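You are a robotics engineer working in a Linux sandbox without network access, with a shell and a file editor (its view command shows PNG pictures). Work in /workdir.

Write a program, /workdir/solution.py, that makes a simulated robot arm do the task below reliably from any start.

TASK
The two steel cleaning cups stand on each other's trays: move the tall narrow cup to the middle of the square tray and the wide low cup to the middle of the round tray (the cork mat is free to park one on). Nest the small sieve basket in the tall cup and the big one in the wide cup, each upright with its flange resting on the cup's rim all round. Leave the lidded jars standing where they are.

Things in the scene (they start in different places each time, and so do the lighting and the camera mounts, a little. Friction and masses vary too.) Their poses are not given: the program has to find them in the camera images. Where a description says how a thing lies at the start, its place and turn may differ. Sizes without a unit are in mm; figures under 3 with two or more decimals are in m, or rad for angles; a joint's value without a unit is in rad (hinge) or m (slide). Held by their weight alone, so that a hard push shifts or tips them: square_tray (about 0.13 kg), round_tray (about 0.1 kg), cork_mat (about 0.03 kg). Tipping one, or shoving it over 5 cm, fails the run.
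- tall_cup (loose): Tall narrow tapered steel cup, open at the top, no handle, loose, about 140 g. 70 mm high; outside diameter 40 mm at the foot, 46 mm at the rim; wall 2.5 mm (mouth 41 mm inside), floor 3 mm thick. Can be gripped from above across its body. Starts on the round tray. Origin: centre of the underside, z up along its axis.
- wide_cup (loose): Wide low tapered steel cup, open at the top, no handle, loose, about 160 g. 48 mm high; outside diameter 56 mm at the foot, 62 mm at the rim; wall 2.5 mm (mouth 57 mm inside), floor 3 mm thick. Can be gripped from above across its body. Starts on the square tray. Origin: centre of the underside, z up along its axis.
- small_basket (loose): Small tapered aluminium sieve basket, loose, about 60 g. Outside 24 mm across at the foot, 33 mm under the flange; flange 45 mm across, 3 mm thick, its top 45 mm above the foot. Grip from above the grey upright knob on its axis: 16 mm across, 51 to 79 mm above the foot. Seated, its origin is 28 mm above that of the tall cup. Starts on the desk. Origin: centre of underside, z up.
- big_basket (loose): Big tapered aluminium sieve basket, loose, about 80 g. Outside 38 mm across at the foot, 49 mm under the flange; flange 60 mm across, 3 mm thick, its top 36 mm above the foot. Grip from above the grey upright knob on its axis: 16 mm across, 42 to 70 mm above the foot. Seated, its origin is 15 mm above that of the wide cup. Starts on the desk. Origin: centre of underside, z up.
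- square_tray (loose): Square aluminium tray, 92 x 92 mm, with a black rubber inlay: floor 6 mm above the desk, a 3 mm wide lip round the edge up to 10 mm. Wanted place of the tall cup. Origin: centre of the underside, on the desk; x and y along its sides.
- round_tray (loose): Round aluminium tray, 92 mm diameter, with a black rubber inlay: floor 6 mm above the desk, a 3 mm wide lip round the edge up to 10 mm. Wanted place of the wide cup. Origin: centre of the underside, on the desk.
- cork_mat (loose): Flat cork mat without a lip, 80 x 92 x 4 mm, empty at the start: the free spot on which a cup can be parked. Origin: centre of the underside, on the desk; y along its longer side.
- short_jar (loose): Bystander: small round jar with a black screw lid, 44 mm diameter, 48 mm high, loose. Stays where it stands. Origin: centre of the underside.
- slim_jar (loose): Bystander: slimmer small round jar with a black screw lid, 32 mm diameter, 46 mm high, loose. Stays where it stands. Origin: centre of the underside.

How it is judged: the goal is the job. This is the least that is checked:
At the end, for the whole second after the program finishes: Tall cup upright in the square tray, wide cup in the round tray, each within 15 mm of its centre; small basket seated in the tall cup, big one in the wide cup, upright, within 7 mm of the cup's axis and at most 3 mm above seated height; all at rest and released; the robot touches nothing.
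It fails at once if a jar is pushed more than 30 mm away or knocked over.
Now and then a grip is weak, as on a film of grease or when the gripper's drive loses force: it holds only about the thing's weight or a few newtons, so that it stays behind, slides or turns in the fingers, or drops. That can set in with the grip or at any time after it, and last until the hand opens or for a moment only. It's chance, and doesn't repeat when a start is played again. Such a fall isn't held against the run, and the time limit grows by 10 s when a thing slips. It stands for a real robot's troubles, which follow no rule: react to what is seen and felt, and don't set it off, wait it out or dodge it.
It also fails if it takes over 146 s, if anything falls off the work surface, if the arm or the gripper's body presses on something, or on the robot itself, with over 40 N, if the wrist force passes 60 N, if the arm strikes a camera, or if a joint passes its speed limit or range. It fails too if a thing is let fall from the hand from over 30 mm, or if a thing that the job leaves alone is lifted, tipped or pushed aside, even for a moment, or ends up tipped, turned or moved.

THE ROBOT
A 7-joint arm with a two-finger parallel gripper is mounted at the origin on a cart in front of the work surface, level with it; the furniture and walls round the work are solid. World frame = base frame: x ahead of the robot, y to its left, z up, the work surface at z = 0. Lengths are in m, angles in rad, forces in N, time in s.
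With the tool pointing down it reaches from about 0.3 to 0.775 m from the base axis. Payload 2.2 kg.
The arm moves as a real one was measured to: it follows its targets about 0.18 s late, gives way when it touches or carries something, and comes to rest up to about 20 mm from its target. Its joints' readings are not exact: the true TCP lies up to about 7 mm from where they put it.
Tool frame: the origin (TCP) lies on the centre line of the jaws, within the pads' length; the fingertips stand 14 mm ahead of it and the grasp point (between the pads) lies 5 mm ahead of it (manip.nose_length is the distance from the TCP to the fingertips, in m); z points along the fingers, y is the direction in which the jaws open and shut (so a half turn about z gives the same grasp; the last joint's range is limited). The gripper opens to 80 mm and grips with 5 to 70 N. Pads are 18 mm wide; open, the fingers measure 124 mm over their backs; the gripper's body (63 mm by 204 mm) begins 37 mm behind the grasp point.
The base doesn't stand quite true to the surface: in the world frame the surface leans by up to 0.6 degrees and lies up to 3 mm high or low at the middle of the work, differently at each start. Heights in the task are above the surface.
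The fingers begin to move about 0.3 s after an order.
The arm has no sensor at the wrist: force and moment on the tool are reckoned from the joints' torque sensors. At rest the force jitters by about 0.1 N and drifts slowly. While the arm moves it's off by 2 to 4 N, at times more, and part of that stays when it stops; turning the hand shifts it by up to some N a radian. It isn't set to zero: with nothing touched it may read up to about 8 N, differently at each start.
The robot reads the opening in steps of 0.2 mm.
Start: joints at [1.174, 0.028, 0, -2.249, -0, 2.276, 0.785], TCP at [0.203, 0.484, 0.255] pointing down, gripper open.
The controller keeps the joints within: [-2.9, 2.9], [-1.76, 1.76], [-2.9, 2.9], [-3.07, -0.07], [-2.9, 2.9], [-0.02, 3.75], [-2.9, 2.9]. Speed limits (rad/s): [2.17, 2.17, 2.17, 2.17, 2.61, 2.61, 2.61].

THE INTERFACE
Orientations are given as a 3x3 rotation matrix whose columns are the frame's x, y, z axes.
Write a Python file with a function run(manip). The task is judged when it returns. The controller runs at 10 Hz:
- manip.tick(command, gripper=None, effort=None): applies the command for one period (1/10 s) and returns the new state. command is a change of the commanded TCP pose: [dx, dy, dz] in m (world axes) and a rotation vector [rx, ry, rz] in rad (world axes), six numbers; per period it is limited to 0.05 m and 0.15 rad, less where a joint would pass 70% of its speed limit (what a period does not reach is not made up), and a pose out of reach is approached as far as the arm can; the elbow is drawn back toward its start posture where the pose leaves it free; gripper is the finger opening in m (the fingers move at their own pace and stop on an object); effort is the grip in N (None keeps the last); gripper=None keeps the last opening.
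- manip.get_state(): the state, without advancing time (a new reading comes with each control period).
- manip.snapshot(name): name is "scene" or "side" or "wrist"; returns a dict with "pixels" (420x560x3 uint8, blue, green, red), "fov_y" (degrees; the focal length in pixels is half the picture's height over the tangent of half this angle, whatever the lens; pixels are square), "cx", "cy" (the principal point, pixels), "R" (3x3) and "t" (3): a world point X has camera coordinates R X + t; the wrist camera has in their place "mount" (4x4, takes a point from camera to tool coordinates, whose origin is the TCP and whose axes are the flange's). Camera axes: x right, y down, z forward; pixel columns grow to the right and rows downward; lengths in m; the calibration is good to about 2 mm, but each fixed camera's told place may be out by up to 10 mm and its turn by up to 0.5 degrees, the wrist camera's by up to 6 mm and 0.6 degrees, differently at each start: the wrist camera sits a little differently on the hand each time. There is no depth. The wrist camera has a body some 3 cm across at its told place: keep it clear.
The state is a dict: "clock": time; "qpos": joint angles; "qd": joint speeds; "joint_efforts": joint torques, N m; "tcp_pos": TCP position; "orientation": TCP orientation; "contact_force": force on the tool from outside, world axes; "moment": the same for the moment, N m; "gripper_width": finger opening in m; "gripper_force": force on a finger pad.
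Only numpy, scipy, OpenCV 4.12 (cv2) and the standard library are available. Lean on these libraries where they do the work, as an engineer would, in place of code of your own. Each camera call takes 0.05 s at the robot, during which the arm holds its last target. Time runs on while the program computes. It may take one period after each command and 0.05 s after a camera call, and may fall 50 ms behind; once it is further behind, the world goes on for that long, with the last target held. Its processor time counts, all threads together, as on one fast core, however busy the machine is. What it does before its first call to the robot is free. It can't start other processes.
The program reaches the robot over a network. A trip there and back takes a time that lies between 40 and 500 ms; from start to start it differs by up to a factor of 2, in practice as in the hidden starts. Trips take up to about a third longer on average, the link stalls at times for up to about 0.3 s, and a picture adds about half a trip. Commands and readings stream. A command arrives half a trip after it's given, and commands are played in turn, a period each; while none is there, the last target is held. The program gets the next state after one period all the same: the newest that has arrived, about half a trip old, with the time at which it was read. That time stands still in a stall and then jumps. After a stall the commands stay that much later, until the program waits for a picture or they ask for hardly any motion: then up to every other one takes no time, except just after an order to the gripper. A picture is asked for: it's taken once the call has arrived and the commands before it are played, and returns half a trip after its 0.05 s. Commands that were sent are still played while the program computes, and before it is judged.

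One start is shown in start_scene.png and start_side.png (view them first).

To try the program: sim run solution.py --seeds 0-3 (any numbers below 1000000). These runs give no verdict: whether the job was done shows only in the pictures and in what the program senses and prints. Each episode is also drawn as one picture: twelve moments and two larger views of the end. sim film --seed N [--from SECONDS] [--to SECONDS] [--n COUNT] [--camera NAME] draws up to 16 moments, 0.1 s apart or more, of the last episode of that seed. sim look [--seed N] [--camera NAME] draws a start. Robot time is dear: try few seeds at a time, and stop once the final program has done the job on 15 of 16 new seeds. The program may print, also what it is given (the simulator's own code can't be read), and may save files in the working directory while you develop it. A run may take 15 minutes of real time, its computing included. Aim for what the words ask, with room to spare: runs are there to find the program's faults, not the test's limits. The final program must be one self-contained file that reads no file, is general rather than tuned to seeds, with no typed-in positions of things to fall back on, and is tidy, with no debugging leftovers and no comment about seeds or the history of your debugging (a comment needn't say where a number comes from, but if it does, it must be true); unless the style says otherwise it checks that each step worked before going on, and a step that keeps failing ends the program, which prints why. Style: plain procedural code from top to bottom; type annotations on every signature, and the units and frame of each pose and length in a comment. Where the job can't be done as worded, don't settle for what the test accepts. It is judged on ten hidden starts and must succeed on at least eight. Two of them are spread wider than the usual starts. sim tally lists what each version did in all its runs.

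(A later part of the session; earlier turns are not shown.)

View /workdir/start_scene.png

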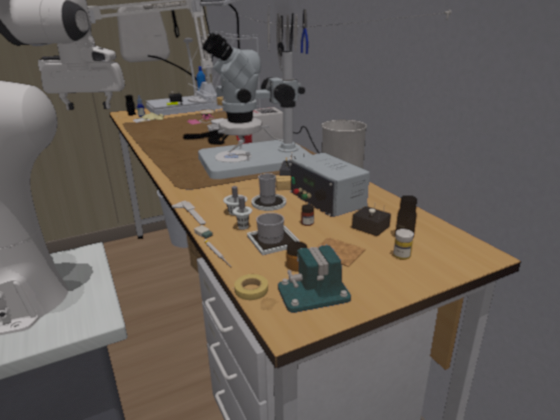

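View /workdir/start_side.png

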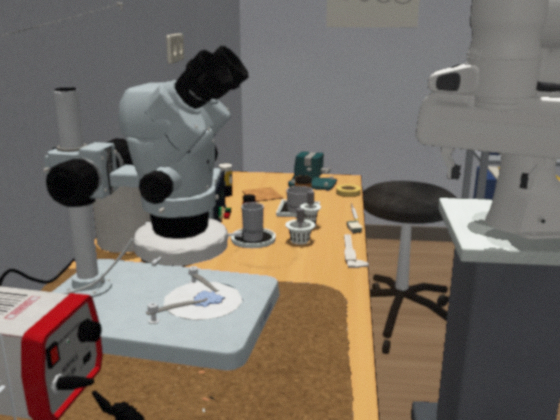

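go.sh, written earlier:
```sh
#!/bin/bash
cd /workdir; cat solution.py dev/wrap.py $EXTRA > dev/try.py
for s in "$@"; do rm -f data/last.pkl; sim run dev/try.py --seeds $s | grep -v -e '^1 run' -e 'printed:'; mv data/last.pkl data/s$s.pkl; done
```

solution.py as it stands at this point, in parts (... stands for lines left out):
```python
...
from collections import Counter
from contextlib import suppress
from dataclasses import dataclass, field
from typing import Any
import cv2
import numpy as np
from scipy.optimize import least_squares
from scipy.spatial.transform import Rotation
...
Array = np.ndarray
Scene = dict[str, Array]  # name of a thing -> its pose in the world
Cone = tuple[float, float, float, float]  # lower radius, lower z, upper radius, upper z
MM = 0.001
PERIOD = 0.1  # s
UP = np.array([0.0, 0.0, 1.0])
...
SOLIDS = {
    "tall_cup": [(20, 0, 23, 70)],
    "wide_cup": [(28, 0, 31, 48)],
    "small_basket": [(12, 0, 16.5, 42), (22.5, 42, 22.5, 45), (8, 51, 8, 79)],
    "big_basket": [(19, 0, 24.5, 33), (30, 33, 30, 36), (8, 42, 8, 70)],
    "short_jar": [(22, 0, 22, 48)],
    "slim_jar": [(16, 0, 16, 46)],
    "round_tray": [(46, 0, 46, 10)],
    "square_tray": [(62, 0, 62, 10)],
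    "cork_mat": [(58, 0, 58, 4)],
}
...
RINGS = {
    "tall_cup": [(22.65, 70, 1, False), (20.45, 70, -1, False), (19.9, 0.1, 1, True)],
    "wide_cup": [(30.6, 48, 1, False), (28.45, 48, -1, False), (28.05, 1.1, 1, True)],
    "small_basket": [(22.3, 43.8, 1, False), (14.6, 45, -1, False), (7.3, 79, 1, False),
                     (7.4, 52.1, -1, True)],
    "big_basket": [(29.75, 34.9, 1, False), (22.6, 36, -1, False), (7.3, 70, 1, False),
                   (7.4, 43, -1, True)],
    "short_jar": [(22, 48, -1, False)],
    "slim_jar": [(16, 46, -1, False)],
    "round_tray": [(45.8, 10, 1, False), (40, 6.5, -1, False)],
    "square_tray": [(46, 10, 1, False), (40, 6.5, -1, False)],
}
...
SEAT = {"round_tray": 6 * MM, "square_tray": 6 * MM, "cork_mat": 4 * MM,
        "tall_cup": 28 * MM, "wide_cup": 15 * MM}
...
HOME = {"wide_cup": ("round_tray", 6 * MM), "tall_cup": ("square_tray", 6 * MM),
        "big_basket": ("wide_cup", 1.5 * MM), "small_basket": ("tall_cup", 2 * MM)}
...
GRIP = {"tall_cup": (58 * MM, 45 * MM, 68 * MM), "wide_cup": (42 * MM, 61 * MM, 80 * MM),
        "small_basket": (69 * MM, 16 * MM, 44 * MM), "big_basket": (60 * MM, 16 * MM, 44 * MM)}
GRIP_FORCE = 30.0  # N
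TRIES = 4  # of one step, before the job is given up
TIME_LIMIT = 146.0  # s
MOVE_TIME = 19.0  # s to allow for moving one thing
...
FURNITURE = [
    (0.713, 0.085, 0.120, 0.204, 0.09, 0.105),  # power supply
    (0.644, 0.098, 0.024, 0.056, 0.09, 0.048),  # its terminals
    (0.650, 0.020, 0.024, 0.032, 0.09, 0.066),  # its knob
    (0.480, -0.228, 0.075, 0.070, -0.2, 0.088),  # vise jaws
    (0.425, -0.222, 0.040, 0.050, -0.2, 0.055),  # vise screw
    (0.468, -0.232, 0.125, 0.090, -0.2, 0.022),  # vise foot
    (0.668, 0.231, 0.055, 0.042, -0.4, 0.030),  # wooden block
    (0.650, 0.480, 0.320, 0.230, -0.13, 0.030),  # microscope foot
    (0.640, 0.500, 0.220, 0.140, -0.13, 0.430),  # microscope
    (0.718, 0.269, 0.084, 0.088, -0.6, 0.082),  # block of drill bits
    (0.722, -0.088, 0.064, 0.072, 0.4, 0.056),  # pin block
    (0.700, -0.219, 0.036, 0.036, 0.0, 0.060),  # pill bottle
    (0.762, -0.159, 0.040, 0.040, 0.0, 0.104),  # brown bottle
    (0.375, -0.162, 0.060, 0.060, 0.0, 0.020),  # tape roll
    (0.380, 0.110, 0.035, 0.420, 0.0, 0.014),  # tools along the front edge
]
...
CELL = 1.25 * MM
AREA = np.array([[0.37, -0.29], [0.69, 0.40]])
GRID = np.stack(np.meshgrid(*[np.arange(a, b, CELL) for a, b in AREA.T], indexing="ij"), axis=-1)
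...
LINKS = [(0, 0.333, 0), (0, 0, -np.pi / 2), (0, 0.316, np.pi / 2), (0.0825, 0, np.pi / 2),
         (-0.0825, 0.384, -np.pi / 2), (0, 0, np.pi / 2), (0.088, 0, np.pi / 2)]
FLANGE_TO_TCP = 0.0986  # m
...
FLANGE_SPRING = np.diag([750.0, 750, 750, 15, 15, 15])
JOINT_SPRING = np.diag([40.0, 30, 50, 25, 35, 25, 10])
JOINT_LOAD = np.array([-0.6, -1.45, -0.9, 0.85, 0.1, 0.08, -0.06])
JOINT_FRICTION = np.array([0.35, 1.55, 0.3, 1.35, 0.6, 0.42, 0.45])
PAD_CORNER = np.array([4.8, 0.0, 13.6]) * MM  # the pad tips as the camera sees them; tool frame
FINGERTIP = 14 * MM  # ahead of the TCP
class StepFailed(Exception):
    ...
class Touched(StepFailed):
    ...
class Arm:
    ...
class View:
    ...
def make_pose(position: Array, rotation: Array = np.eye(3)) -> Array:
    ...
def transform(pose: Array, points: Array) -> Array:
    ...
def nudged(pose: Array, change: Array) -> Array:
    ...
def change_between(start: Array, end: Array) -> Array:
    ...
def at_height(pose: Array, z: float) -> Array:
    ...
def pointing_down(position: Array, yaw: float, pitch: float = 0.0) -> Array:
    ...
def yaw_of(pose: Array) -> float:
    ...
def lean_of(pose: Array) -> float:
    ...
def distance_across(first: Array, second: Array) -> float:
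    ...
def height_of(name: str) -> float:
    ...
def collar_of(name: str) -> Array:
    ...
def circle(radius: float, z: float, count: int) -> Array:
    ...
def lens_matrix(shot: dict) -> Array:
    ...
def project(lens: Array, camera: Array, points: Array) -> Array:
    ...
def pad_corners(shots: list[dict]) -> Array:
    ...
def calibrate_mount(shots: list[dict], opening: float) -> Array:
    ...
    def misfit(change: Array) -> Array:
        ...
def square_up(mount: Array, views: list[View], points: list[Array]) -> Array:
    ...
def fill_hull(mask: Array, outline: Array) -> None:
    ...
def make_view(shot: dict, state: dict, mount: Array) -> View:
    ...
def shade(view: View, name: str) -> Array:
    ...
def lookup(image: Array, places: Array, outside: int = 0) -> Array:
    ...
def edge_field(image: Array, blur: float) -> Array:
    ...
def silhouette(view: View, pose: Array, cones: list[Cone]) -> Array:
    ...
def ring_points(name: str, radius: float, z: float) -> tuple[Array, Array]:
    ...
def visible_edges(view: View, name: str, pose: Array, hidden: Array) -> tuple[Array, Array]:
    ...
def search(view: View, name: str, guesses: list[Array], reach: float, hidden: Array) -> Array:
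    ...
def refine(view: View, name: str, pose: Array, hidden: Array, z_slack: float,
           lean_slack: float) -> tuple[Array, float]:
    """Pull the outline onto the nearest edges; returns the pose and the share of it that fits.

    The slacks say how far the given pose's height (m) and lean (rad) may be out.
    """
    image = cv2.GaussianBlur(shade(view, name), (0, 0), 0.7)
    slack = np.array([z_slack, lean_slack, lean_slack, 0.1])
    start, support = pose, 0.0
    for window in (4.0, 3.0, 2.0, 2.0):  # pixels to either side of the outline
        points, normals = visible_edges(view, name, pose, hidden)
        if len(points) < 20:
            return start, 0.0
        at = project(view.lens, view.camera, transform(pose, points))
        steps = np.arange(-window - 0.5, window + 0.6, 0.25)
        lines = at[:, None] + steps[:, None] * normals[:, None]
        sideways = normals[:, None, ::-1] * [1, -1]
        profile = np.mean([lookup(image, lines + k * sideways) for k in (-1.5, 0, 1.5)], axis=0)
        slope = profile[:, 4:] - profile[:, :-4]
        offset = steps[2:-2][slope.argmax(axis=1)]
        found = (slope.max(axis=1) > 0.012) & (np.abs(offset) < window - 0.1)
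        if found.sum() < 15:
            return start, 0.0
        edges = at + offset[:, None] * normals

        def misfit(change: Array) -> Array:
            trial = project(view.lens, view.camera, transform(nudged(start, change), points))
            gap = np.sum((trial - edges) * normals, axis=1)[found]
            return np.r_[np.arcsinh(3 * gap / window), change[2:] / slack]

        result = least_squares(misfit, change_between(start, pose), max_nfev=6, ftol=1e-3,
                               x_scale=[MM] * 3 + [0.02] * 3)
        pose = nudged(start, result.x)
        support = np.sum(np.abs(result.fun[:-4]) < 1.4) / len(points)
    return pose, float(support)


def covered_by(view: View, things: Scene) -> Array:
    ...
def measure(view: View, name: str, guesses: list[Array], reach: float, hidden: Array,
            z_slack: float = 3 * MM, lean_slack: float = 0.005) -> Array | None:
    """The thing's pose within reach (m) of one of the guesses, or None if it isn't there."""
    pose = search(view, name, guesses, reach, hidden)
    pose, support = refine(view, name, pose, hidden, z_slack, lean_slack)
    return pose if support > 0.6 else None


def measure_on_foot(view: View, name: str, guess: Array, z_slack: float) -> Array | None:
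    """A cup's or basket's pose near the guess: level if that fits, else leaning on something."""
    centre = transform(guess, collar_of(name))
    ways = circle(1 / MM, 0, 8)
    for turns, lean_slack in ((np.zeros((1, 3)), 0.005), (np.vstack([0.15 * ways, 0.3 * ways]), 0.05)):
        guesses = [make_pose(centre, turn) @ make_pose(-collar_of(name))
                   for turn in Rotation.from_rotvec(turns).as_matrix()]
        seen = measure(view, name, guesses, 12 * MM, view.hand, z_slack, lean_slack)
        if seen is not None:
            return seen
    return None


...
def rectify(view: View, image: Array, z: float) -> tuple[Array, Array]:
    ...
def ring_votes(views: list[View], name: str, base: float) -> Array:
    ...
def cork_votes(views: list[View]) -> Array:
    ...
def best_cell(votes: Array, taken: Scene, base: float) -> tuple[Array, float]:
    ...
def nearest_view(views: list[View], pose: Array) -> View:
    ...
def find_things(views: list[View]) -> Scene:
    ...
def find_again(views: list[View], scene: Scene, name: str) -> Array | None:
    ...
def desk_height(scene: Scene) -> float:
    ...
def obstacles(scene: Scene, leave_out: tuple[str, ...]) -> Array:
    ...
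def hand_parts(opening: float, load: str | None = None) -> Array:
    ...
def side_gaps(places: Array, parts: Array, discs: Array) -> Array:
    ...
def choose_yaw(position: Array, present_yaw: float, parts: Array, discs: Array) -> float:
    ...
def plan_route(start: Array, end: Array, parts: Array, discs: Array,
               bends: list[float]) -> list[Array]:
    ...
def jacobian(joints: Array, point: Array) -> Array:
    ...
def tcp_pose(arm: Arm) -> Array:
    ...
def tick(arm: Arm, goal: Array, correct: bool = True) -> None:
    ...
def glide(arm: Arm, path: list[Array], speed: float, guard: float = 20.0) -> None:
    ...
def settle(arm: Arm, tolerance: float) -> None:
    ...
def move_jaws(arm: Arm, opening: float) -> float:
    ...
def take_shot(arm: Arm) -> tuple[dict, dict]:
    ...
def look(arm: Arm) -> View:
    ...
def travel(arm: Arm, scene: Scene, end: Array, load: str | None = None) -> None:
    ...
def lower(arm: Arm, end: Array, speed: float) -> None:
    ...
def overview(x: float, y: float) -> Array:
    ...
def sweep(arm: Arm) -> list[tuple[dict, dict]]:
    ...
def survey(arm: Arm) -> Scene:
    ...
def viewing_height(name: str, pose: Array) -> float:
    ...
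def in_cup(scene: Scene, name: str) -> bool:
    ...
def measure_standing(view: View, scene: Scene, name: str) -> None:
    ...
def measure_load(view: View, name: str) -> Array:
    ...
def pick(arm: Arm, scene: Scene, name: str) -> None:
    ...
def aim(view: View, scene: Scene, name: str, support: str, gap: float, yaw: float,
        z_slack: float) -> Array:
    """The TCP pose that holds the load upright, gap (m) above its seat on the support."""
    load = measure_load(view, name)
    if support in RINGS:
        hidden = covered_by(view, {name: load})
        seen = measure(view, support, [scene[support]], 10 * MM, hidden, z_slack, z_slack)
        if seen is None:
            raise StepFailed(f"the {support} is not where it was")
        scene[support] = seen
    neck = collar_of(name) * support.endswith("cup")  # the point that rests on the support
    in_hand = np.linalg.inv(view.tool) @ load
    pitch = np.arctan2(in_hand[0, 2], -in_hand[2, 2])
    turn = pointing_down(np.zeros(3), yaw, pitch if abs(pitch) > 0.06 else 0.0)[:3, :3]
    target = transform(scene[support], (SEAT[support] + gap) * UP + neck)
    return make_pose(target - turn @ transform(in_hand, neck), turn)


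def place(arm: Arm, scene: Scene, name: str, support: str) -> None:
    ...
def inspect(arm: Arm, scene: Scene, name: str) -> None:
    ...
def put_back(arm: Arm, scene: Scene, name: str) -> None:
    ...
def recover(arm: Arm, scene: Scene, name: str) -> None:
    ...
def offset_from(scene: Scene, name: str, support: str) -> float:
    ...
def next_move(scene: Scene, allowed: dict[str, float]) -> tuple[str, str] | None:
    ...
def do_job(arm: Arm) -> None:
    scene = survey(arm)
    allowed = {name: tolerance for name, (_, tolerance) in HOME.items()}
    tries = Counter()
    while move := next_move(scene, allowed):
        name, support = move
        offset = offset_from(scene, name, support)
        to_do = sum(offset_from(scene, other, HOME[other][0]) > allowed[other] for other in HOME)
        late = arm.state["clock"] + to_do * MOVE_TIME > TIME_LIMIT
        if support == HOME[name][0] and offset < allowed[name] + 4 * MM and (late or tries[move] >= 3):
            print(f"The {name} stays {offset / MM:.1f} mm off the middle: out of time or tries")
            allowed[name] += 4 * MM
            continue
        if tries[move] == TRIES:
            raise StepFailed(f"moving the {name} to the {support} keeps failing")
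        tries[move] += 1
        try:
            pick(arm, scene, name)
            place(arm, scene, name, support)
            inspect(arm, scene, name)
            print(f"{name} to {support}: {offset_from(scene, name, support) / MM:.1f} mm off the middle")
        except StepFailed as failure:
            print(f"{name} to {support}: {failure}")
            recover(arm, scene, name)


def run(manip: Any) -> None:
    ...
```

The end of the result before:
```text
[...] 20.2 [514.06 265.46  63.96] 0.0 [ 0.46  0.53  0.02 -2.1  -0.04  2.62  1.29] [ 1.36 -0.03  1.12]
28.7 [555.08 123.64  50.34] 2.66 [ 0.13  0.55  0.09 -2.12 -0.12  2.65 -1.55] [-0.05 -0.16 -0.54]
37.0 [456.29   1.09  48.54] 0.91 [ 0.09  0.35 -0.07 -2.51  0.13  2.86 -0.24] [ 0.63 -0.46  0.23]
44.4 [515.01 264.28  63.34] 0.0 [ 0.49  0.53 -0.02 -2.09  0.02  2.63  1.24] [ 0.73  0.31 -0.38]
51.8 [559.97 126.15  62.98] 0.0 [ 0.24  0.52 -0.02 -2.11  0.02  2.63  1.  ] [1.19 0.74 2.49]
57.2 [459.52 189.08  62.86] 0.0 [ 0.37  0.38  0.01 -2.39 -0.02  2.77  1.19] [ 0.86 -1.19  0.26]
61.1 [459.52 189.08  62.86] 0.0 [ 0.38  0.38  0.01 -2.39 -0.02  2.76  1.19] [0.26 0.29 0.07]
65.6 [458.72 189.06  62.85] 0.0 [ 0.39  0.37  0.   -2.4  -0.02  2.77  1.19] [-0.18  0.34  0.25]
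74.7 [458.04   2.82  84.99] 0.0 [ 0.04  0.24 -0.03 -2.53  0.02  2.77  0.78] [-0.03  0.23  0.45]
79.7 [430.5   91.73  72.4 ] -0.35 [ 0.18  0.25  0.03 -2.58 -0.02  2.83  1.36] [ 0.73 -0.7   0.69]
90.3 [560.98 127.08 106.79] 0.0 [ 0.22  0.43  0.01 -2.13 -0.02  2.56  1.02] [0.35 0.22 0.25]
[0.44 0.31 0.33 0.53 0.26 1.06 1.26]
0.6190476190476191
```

```bash
cd /workdir && python3 - <<'E'
import pickle,numpy as np
for s in range(2,17):
    L=pickle.load(open(f'data/s{s}.pkl','rb'))
    print(s,[(f[0],f[1],round(f[3],2)) for f in L['fits'] if f[3]<.72])
E
python3 dev/show.py 16 | grep -v '^ *[0-9.]* *\[' | tail -60
```

View /workdir/pics/film_33_16.png

```text
2 []
3 []
4 []
5 []
6 [(20, 'big_basket', 0.68)]
7 []
8 []
9 [(6, 'small_basket', 0.0)]
10 [(23, 'slim_jar', 0.0)]
11 []
12 [(5, 'tall_cup', 0.62), (6, 'small_basket', 0.0), (6, 'slim_jar', 0.0), (6, 'short_jar', 0.0), (12, 'tall_cup', 0.56), (12, 'tall_cup', 0.58), (15, 'tall_cup', 0.59), (15, 'tall_cup', 0.59), (18, 'tall_cup', 0.59), (18, 'tall_cup', 0.51), (21, 'tall_cup', 0.0), (22, 'tall_cup', 0.59), (22, 'tall_cup', 0.7), (26, 'slim_jar', 0.68), (26, 'short_jar', 0.0), (27, 'big_basket', 0.44), (28, 'big_basket', 0.66), (29, 'big_basket', 0.65), (30, 'big_basket', 0.55), (30, 'big_basket', 0.44)]
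13 [(10, 'wide_cup', 0.0)]
14 []
15 [(5, 'tall_cup', 0.62), (6, 'tall_cup', 0.63), (10, 'slim_jar', 0.0), (10, 'short_jar', 0.0)]
16 [(27, 'tall_cup', 0.62)]
1 3.0 big_basket [460.8 189.4   1.9] lean [-0.1  0.2] sup 0.97 n 192 tool [-108.    37.7  256.8] yaw 0.00
2 4.8 tall_cup [458.   -5.8   9.4] lean [-0.   0.3] sup 0.92 n 170 tool [-107.9   76.7  251. ] yaw -0.00
2 4.8 wide_cup [555.3 123.3  10. ] lean [-0. -0.] sup 0.93 n 160 tool [-16.3 -52.9 282.2] yaw -0.00
2 4.8 small_basket [430.8  90.5   0.9] lean [-0.  0.] sup 0.88 n 144 tool [-136.9  -19.5  250.3] yaw -0.00
2 4.8 round_tray [457.3   1.3   2.5] lean [-0.   0.1] sup 1.00 n 122 tool [-110.9   69.6  257.3] yaw -0.00
2 4.8 square_tray [560.8 125.7   2.4] lean [-0.1  0.1] sup 1.00 n 107 tool [-13.6 -55.2 291.2] yaw -0.00
4 10.0 tall_cup [457.1  -6.7   9.2] lean [-0.1  0.6] sup 0.98 n 173 tool [ -0.4   1.3 111.8] yaw -0.00
5 14.1 tall_cup [454.7  -6.1  25.6] lean [0.  0.4] sup 0.96 n 52 tool [-1.4  0.4 58.2] yaw 0.00
6 17.9 tall_cup [510.  263.7  20.2] lean [0.2 0.6] sup 0.94 n 52 tool [-1.6  0.5 58.5] yaw 0.00
7 22.6 tall_cup [514.8 263.6   5.9] lean [-0.3  0.6] sup 0.99 n 173 tool [  0.7   1.5 112.6] yaw -0.00
8 26.9 wide_cup [555.6 123.    8.4] lean [-0.7  0.8] sup 0.95 n 184 tool [-0.3  1.8 90. ] yaw 2.66
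9 30.9 wide_cup [554.1 124.2  23.7] lean [-0.4 -0.4] sup 0.83 n 71 tool [-0.5  0.3 41.3] yaw 2.66
10 34.2 wide_cup [455.7   0.7  30.7] lean [0.7 0.9] sup 0.79 n 70 tool [-0.4  0.2 40.5] yaw 0.91
10 34.2 round_tray [456.3   0.6   3. ] lean [-0.2  0.3] sup 0.99 n 101 tool [ 0.   1.  68.3] yaw 0.91
11 39.9 wide_cup [457.7   1.3   9.3] lean [-0.1  0.8] sup 0.95 n 184 tool [ 2.4  1.2 91.4] yaw 0.91
12 42.5 tall_cup [515.3 263.7   5.3] lean [-0.3  0.6] sup 0.98 n 173 tool [  2.    0.1 115. ] yaw 0.00
13 46.7 tall_cup [513.  263.5  22.1] lean [-0.2  0.4] sup 0.97 n 36 tool [-1.1  0.6 55.7] yaw 0.00
14 48.9 tall_cup [557.3 124.4  28.7] lean [-0.1  0.6] sup 1.00 n 36 tool [-1.   0.6 55.5] yaw -0.00
14 48.9 square_tray [559.  125.5   2.5] lean [-0.   0.3] sup 1.00 n 100 tool [ 0.7 -0.6 81.7] yaw -0.00
15 54.2 tall_cup [560.4 125.3   8.5] lean [-0.3  0.7] sup 0.97 n 173 tool [  0.8   1.3 112.2] yaw 0.00
16 55.6 big_basket [459.4 188.6   2.9] lean [0.1 0.5] sup 0.92 n 170 tool [ -0.2   1.9 100.7] yaw 0.00
18 63.2 big_basket [458.6 188.6   2.8] lean [0.1 0.4] sup 0.93 n 169 tool [ -0.8  -0.5 101.2] yaw -0.00
19 64.0 big_basket [458.6 188.6   2.9] lean [0.1 0.5] sup 0.94 n 169 tool [ -0.5  -0.6 101. ] yaw -0.00
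20 67.8 big_basket [457.8 188.7  19.9] lean [-0.2  0.3] sup 0.94 n 99 tool [-0.6  0.1 60.4] yaw 0.00
21 70.7 big_basket [455.6   1.7  75.6] lean [0.2 0.1] sup 0.93 n 98 tool [-0.6  0.  60.4] yaw -0.00
21 70.7 wide_cup [457.8   0.9   9.6] lean [-0.   0.8] sup 0.87 n 117 tool [  1.8   0.8 126.3] yaw -0.00
22 72.7 big_basket [457.8   1.6  38.5] lean [0.3 0.2] sup 0.91 n 98 tool [-0.6  0.  60.4] yaw 0.00
22 72.7 wide_cup [457.6   1.9   9.6] lean [-0.   0.8] sup 0.96 n 76 tool [-0.7 -0.3 89.2] yaw 0.00
22 72.7 big_basket [457.8   2.3  38.5] lean [ 0.3 -0.4] sup 0.89 n 97 tool [-0.6 -0.6 60.4] yaw 0.00
22 72.7 wide_cup [457.5   2.5   9.6] lean [-0.   0.8] sup 0.79 n 76 tool [-0.8 -0.9 89.2] yaw 0.00
23 76.8 big_basket [457.4   3.8  24.8] lean [ 0.2 -0.6] sup 0.89 n 100 tool [  0.    0.1 101.8] yaw 0.00
24 78.1 small_basket [430.5  93.    3.4] lean [-0. -1.] sup 0.93 n 138 tool [  0.9  -2.8 109.2] yaw -0.34
25 81.9 small_basket [428.8  91.7  20.6] lean [-0.2 -0.1] sup 0.95 n 78 tool [-1.5 -0.4 70.3] yaw -0.35
26 85.1 small_basket [558.7 126.6  93.6] lean [-0.  -0.1] sup 0.92 n 77 tool [-1.5 -0.5 70.3] yaw 0.00
26 85.1 tall_cup [560.3 127.5   8.5] lean [-0.   0.1] sup 0.92 n 129 tool [ -0.1  -1.8 155.4] yaw 0.00
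27 87.3 small_basket [559.7 126.7  49.6] lean [-0.1  0.1] sup 0.92 n 77 tool [-1.4 -0.5 70.2] yaw 0.00
27 87.3 tall_cup [559.8 127.3   8.5] lean [-0.   0.1] sup 0.74 n 61 tool [ -1.3  -1.3 111.3] yaw 0.00
27 87.3 small_basket [559.5 126.7  49.5] lean [-0.1  0.1] sup 0.91 n 78 tool [-1.6 -0.4 70.3] yaw 0.00
27 87.3 tall_cup [559.4 127.1   8.5] lean [-0.   0.1] sup 0.62 n 61 tool [ -1.7  -1.1 111.4] yaw 0.00
28 92.5 small_basket [559.2 127.5  36.6] lean [ 0.4 -0.2] sup 0.95 n 73 tool [ -1.5  -1.1 109.6] yaw -0.00
```

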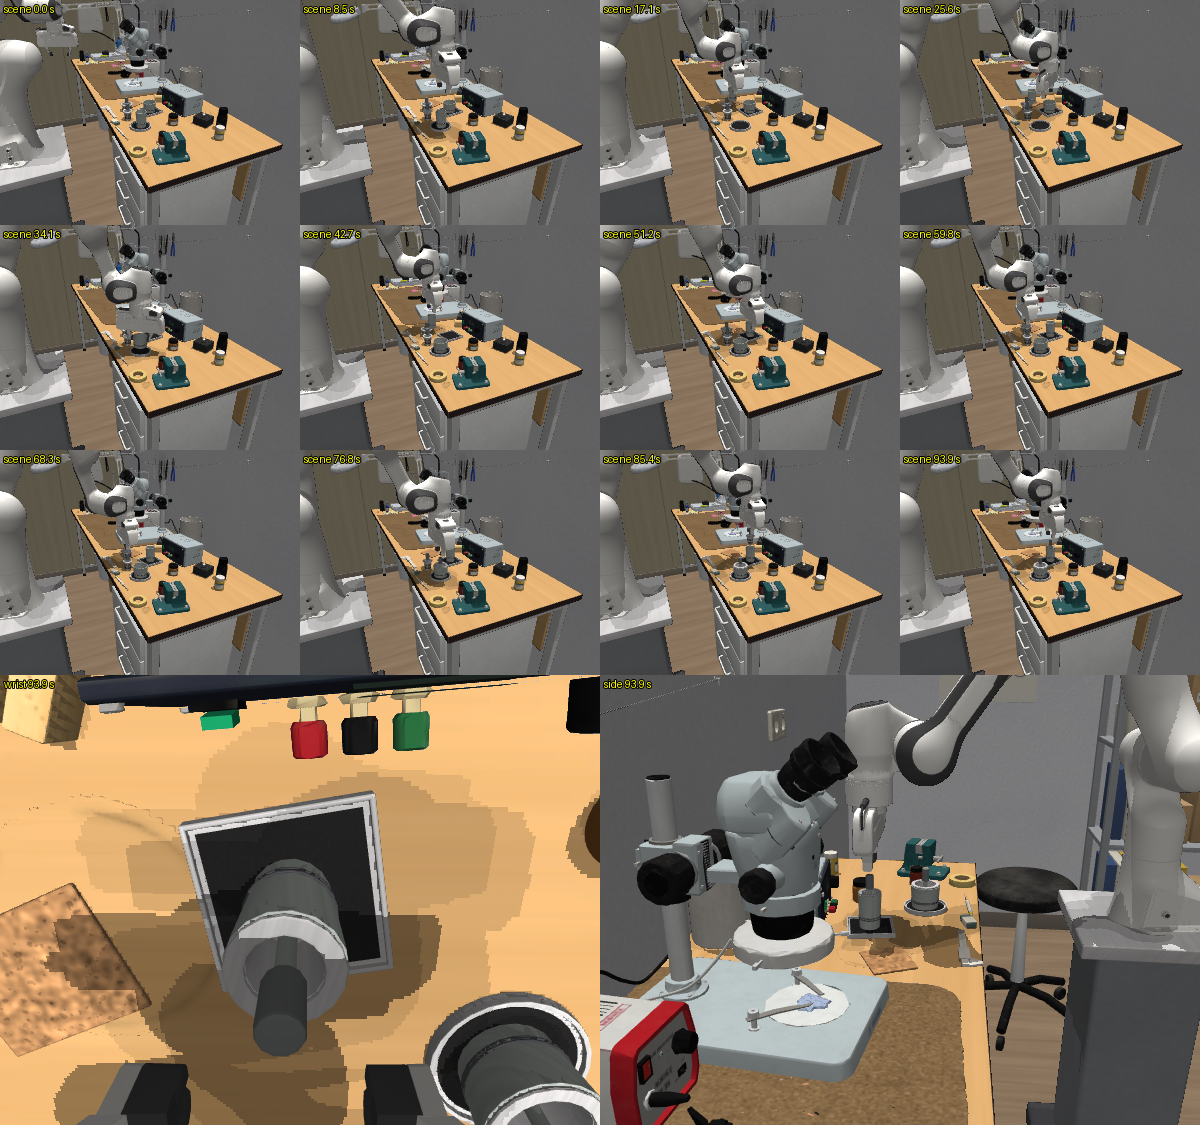

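```bash
cd /workdir && python3 - <<'E'
s=open('solution.py').read()
s=s.replace('''            z_slack: float = 3 * MM, lean_slack: float = 0.005) -> Array | None:
    """The thing's pose within reach (m) of one of the guesses, or None if it isn't there."""
''','''            z_slack: float = 3 * MM, lean_slack: float = 0.005,
            needed: float = 0.6) -> Array | None:
    """The thing's pose within reach (m) of one of the guesses.

    None if less than the needed share of its outline is found there.
    """
''')
s=s.replace('''    pose, support = refine(view, name, pose, hidden, z_slack, lean_slack)
    return pose if support > 0.6 else None''','''    pose, share = refine(view, name, pose, hidden, z_slack, lean_slack)
    return pose if share > needed else None''')
s=s.replace("start, support = pose, 0.0","start, share = pose, 0.0").replace("        support = np.sum(np.abs(result","        share = np.sum(np.abs(result").replace("return pose, float(support)","return pose, float(share)")
s=s.replace("10 * MM, hidden, z_slack, z_slack)","10 * MM, hidden, slack, slack, 0.45)")
s=s.replace('''        z_slack: float) -> Array:
    """The TCP pose that holds the load upright, gap (m) above its seat on the support."""
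''','''        slack: float) -> Array:
    """The TCP pose that holds the load upright, gap (m) above its seat on the support.

    The support is measured afresh; slack is how far its height (m) and lean (rad) may change.
    """
''')
open('solution.py','w').write(s)
E
echo "wide_cup:0.45 small_basket:0.995" > dev/plan.txt; EXTRA=dev/drop.py dev/go.sh 15
```

```text
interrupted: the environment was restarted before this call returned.
```

Call bash:
```json
{"restart": true}
```

```bash
cd /workdir; grep -n "needed\|slack, slack\|share = " solution.py; python3 -c "import solution" && echo ok; awk 'length>100{print FILENAME":"FNR": "length}' solution.py; grep -n -i "seed\|debug\|pickle\|open(" solution.py; pgrep -af "sim run"; nproc; timeout 30 sim tally | tail -4
```

```text
365:    start, share = pose, 0.0
390:        share = np.sum(np.abs(result.fun[:-4]) < 1.4) / len(points)
402:            needed: float = 0.6) -> Array | None:
405:    None if less than the needed share of its outline is found there.
408:    pose, share = refine(view, name, pose, hidden, z_slack, lean_slack)
409:    return pose if share > needed else None
588:    share = np.linspace(0, 1, 21)
663:    share = np.arange(1, count + 1) / count
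839:        seen = measure(view, support, [scene[support]], 10 * MM, hidden, slack, slack, 0.45)
ok
solution.py:416: 103
solution.py:962: 103
solution.py:973: 105
4
version 10, dev/try.py: 1 runs, on seeds 16; peak wrist force 1 N, highest fall 0 mm, largest shift of a thing to be left alone 0 mm
version 11, dev/try.py: 1 runs, on seeds 16; peak wrist force 3 N, highest fall 0 mm, largest shift of a thing to be left alone 0 mm
version 12, dev/try.py: 1 runs, on seeds 15; peak wrist force 2 N, highest fall 37 mm, largest shift of a thing to be left alone 0 mm
The program as it stands hasn't run.
```

```bash
cd /workdir && python3 - <<'E'
s=open('solution.py').read()
s=s.replace('''    for turns, lean_slack in ((np.zeros((1, 3)), 0.005), (np.vstack([0.15 * ways, 0.3 * ways]), 0.05)):
''','''    level, leaning = np.zeros((1, 3)), np.vstack([0.15 * ways, 0.3 * ways])  # rotation vectors
    for turns, lean_slack in ((level, 0.005), (leaning, 0.05)):
''')
s=s.replace('''        if support == HOME[name][0] and offset < allowed[name] + 4 * MM and (late or tries[move] >= 3):
''','''        nearly_home = support == HOME[name][0] and offset < allowed[name] + 4 * MM
        if nearly_home and (late or tries[move] >= 3):
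''')
s=s.replace('''            print(f"{name} to {support}: {offset_from(scene, name, support) / MM:.1f} mm off the middle")
''','''            offset = offset_from(scene, name, support)
            print(f"{name} to {support}: {offset / MM:.1f} mm off the middle")
''')
open('solution.py','w').write(s)
E
python3 -c "import solution" && awk 'length>100' solution.py; md5sum solution.py; ls -lt pics data | head -8; ls -l data/last.pkl data/s15.pkl; timeout 240 sim run solution.py --seeds 100-103 > f1.log 2>&1; cat f1.log
```

```text
7d0309a6a4c12ad8f1bd9c9067b609f0  solution.py
data:
total 494832
-rw-r--r-- 1 agent agent 34063717 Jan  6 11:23 last.pkl
-rw-r--r-- 1 agent agent 29883173 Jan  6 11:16 s16.pkl
-rw-r--r-- 1 agent agent 16492049 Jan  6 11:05 s15drop.pkl
-rw-r--r-- 1 agent agent 16492049 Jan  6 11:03 s15.pkl
-rw-r--r-- 1 agent agent 43941497 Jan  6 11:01 s12.pkl
-rw-r--r-- 1 agent agent 31330043 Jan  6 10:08 s14.pkl
-rw-r--r-- 1 agent agent 34063717 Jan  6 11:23 data/last.pkl
-rw-r--r-- 1 agent agent 16492049 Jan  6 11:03 data/s15.pkl
```

```bash
cd /workdir; for s in 100 101 102 103; do timeout 20 sim film --seed $s --from 70 --n 4 --camera wrist; done; (setsid nohup sh -c 'for s in 104 105 106 107 108 109 110 111; do sim run solution.py --seeds $s; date; [ $(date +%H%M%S) -gt 113700 ] && break; done' > f2.log 2>&1 &) ; python3 - <<'E'
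import cv2,glob,numpy as np
f=[sorted(glob.glob(f'pics/part_*_{s}.png')) for s in range(100,104)];print(f)
im=[cv2.imread(x[-1]) for x in f if x];print([i.shape for i in im])
cv2.imwrite('m.png',np.vstack([cv2.resize(i,None,fx=1200/i.shape[1],fy=1200/i.shape[1]) for i in im]))
E
```

View /workdir/m.png

```text
picture: /workdir/pics/part_2_100.png
picture: /workdir/pics/part_3_101.png
picture: /workdir/pics/part_4_102.png
picture: /workdir/pics/part_5_103.png
[['pics/part_2_100.png'], ['pics/part_3_101.png'], ['pics/part_4_102.png'], ['pics/part_5_103.png']]
[(450, 1200, 3), (900, 1200, 3), (900, 1200, 3), (900, 1200, 3)]
```

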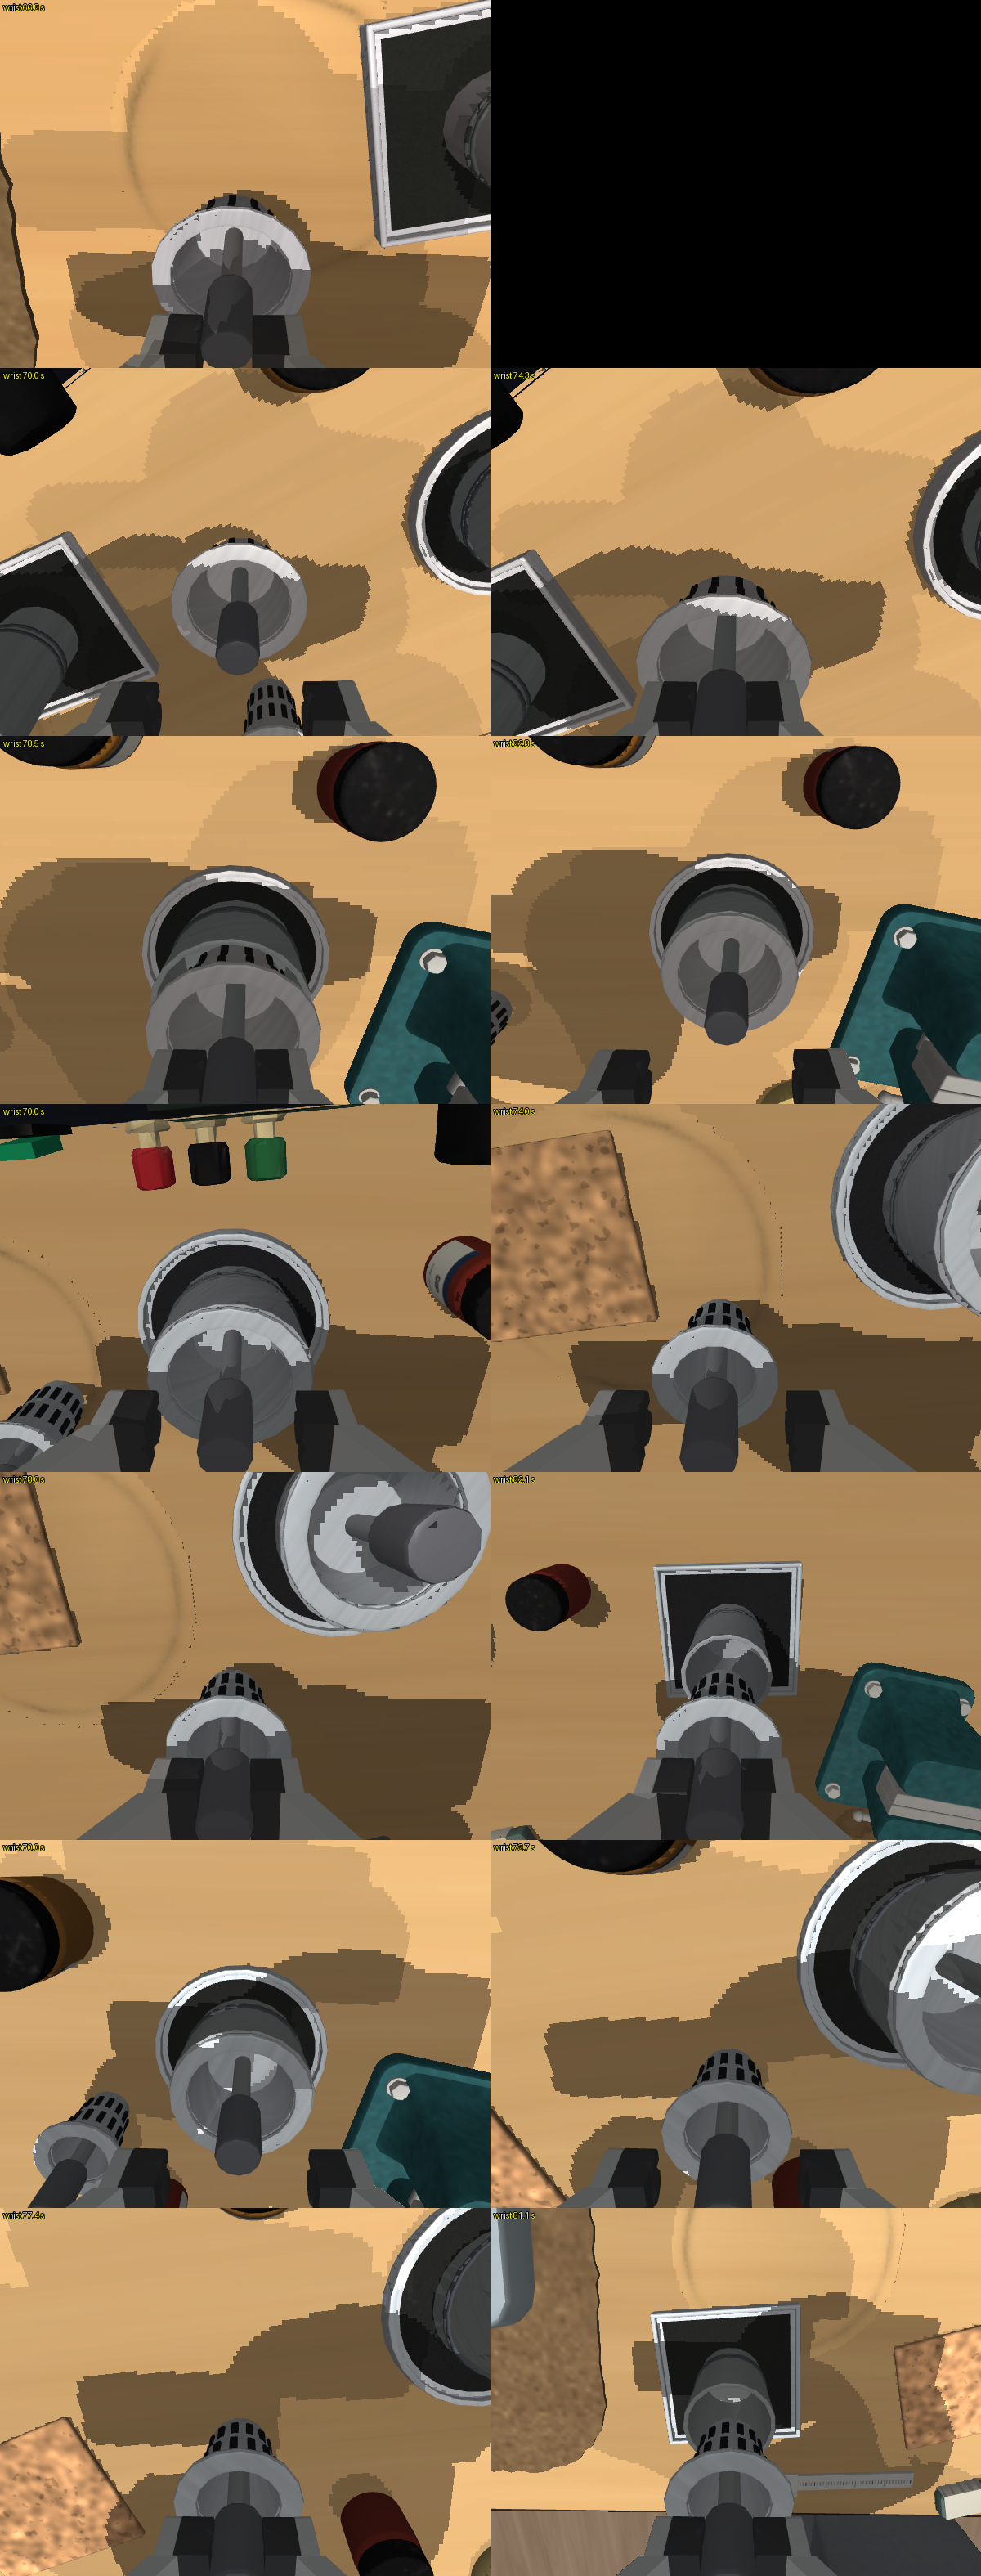

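```bash
cd /workdir && for i in $(seq 150); do [ $(grep -c UTC f2.log) -ge 2 ] && break; sleep 1; done; cat f2.log
```

```text
bash: line 19: setsid: command not found
```

```bash
cd /workdir; (PYTHONUNBUFFERED=1 sim run solution.py --seeds 100-103 > f3.log 2>&1; echo FINISHED >> f3.log) & cd /workdir; while ! grep -q FINISHED f3.log 2>/dev/null && [ $(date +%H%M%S) -lt 113930 ]; do sleep 2; done; cat f3.log
```

```text
seed 100: ran (86.0 s, 1.49 s of it while the program computed)
  peaks (forces smoothed over 0.04 s; joint_speed as a share of its limit): {'wrist_N': 2.98, 'joint_speed': 0.38}
  printed:
    tall_cup to cork_mat: 1.4 mm off the middle
    wide_cup to round_tray: 1.1 mm off the middle
    tall_cup to square_tray: 2.5 mm off the middle
    big_basket to wide_cup: 0.6 mm off the middle
    small_basket to tall_cup: 1.2 mm off the middle
    Done: both cups are on their trays with their baskets in them
seed 101: ran (91.04 s, 1.35 s of it while the program computed)
  peaks (forces smoothed over 0.04 s; joint_speed as a share of its limit): {'wrist_N': 2.67, 'joint_speed': 0.45}
  printed:
    tall_cup to cork_mat: 2.1 mm off the middle
    wide_cup to round_tray: 3.0 mm off the middle
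    tall_cup to square_tray: 1.6 mm off the middle
    big_basket to wide_cup: 0.6 mm off the middle
    small_basket to tall_cup: 1.0 mm off the middle
    Done: both cups are on their trays with their baskets in them
seed 102: ran (110.73 s, 1.63 s of it while the program computed)
  peaks (forces smoothed over 0.04 s; joint_speed as a share of its limit): {'wrist_N': 4.38, 'joint_speed': 0.46}
  printed:
    tall_cup to cork_mat: the grip is weak
    tall_cup to cork_mat: 1.8 mm off the middle
    wide_cup to round_tray: it slipped out of the fingers
    wide_cup to round_tray: 3.1 mm off the middle
    tall_cup to square_tray: 1.5 mm off the middle
    big_basket to wide_cup: 0.5 mm off the middle
    small_basket to tall_cup: 0.6 mm off the middle
    Done: both cups are on their trays with their baskets in them
seed 103: ran (88.52 s, 1.68 s of it while the program computed)
  peaks (forces smoothed over 0.04 s; joint_speed as a share of its limit): {'wrist_N': 2.89, 'joint_speed': 0.56}
  printed:
    tall_cup to cork_mat: 0.8 mm off the middle
    wide_cup to round_tray: 2.6 mm off the middle
    tall_cup to square_tray: 1.6 mm off the middle
    big_basket to wide_cup: 0.3 mm off the middle
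    small_basket to tall_cup: 0.4 mm off the middle
    Done: both cups are on their trays with their baskets in them
seed 100 drawn, picture: /workdir/pics/film_42_100.png
seed 101 drawn, picture: /workdir/pics/film_42_101.png
seed 102 drawn, picture: /workdir/pics/film_42_102.png
seed 103 drawn, picture: /workdir/pics/film_42_103.png
4 run
FINISHED
```

```bash
cd /workdir && md5sum solution.py; timeout 10 sim tally | tail -2; python3 - <<'E'
import cv2,numpy as np
cv2.imwrite('m.png',np.vstack([cv2.resize(cv2.imread(f'pics/film_42_{s}.png')[675:],None,fx=.85,fy=.85) for s in range(100,104)]))
E
```

View /workdir/m.png

```text
7d0309a6a4c12ad8f1bd9c9067b609f0  solution.py
version 12, dev/try.py: 1 runs, on seeds 15; peak wrist force 2 N, highest fall 37 mm, largest shift of a thing to be left alone 0 mm
version 13, solution.py as it stands: 8 runs, on seeds 100-103; peak wrist force 4 N, highest fall 0 mm, largest shift of a thing to be left alone 0 mm
```

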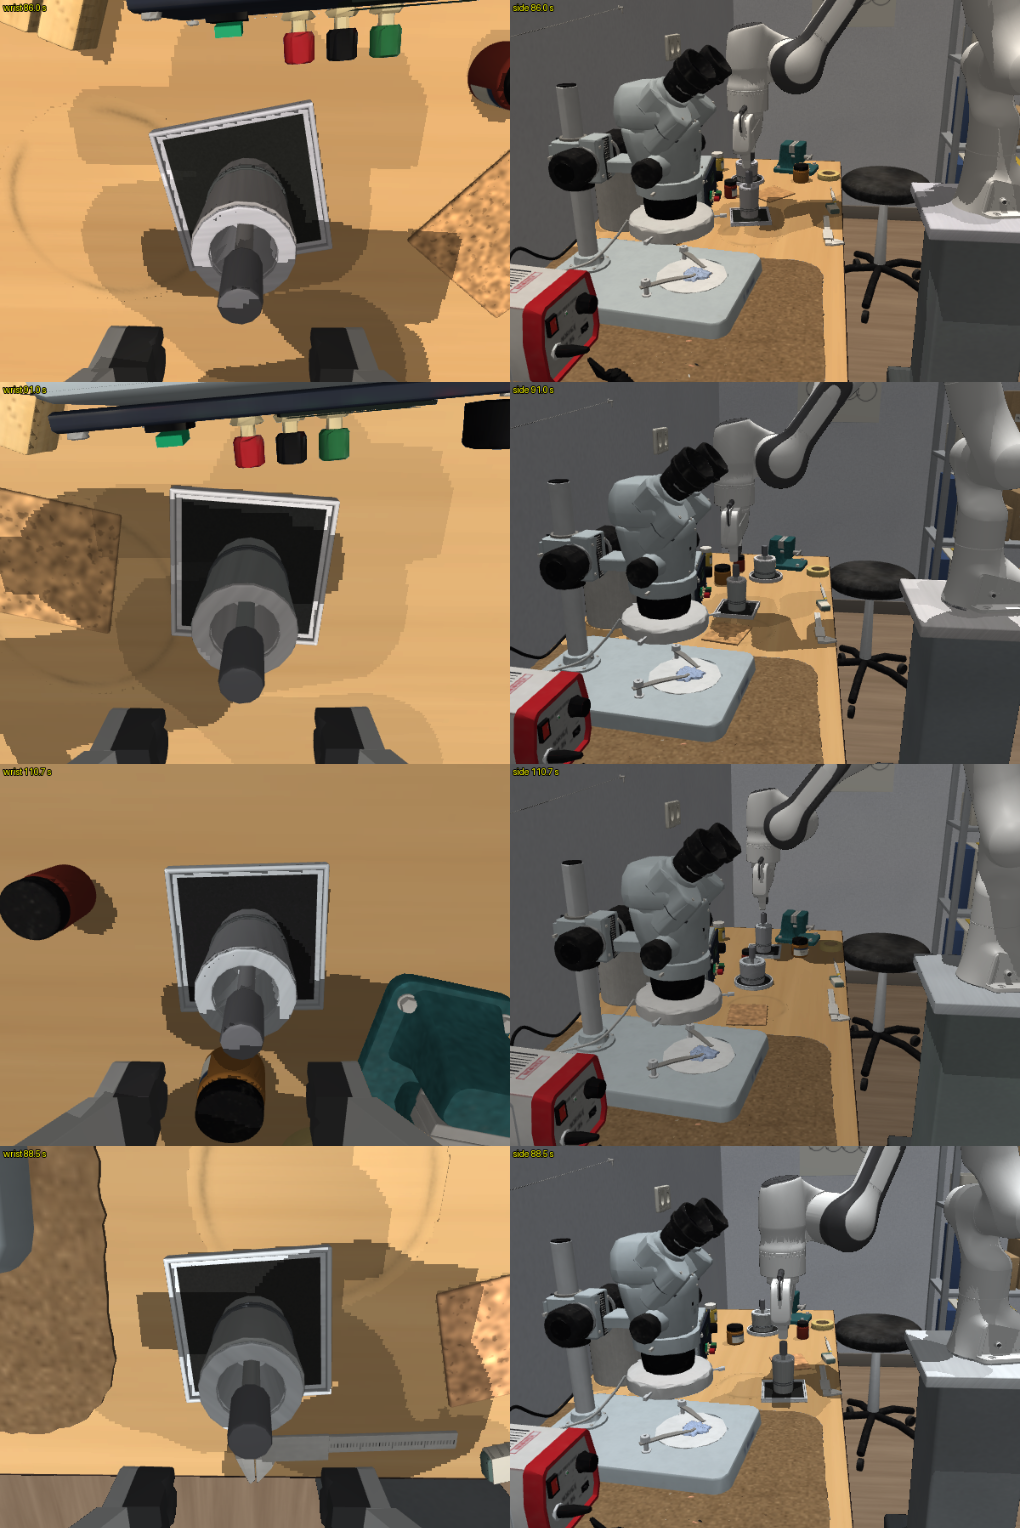

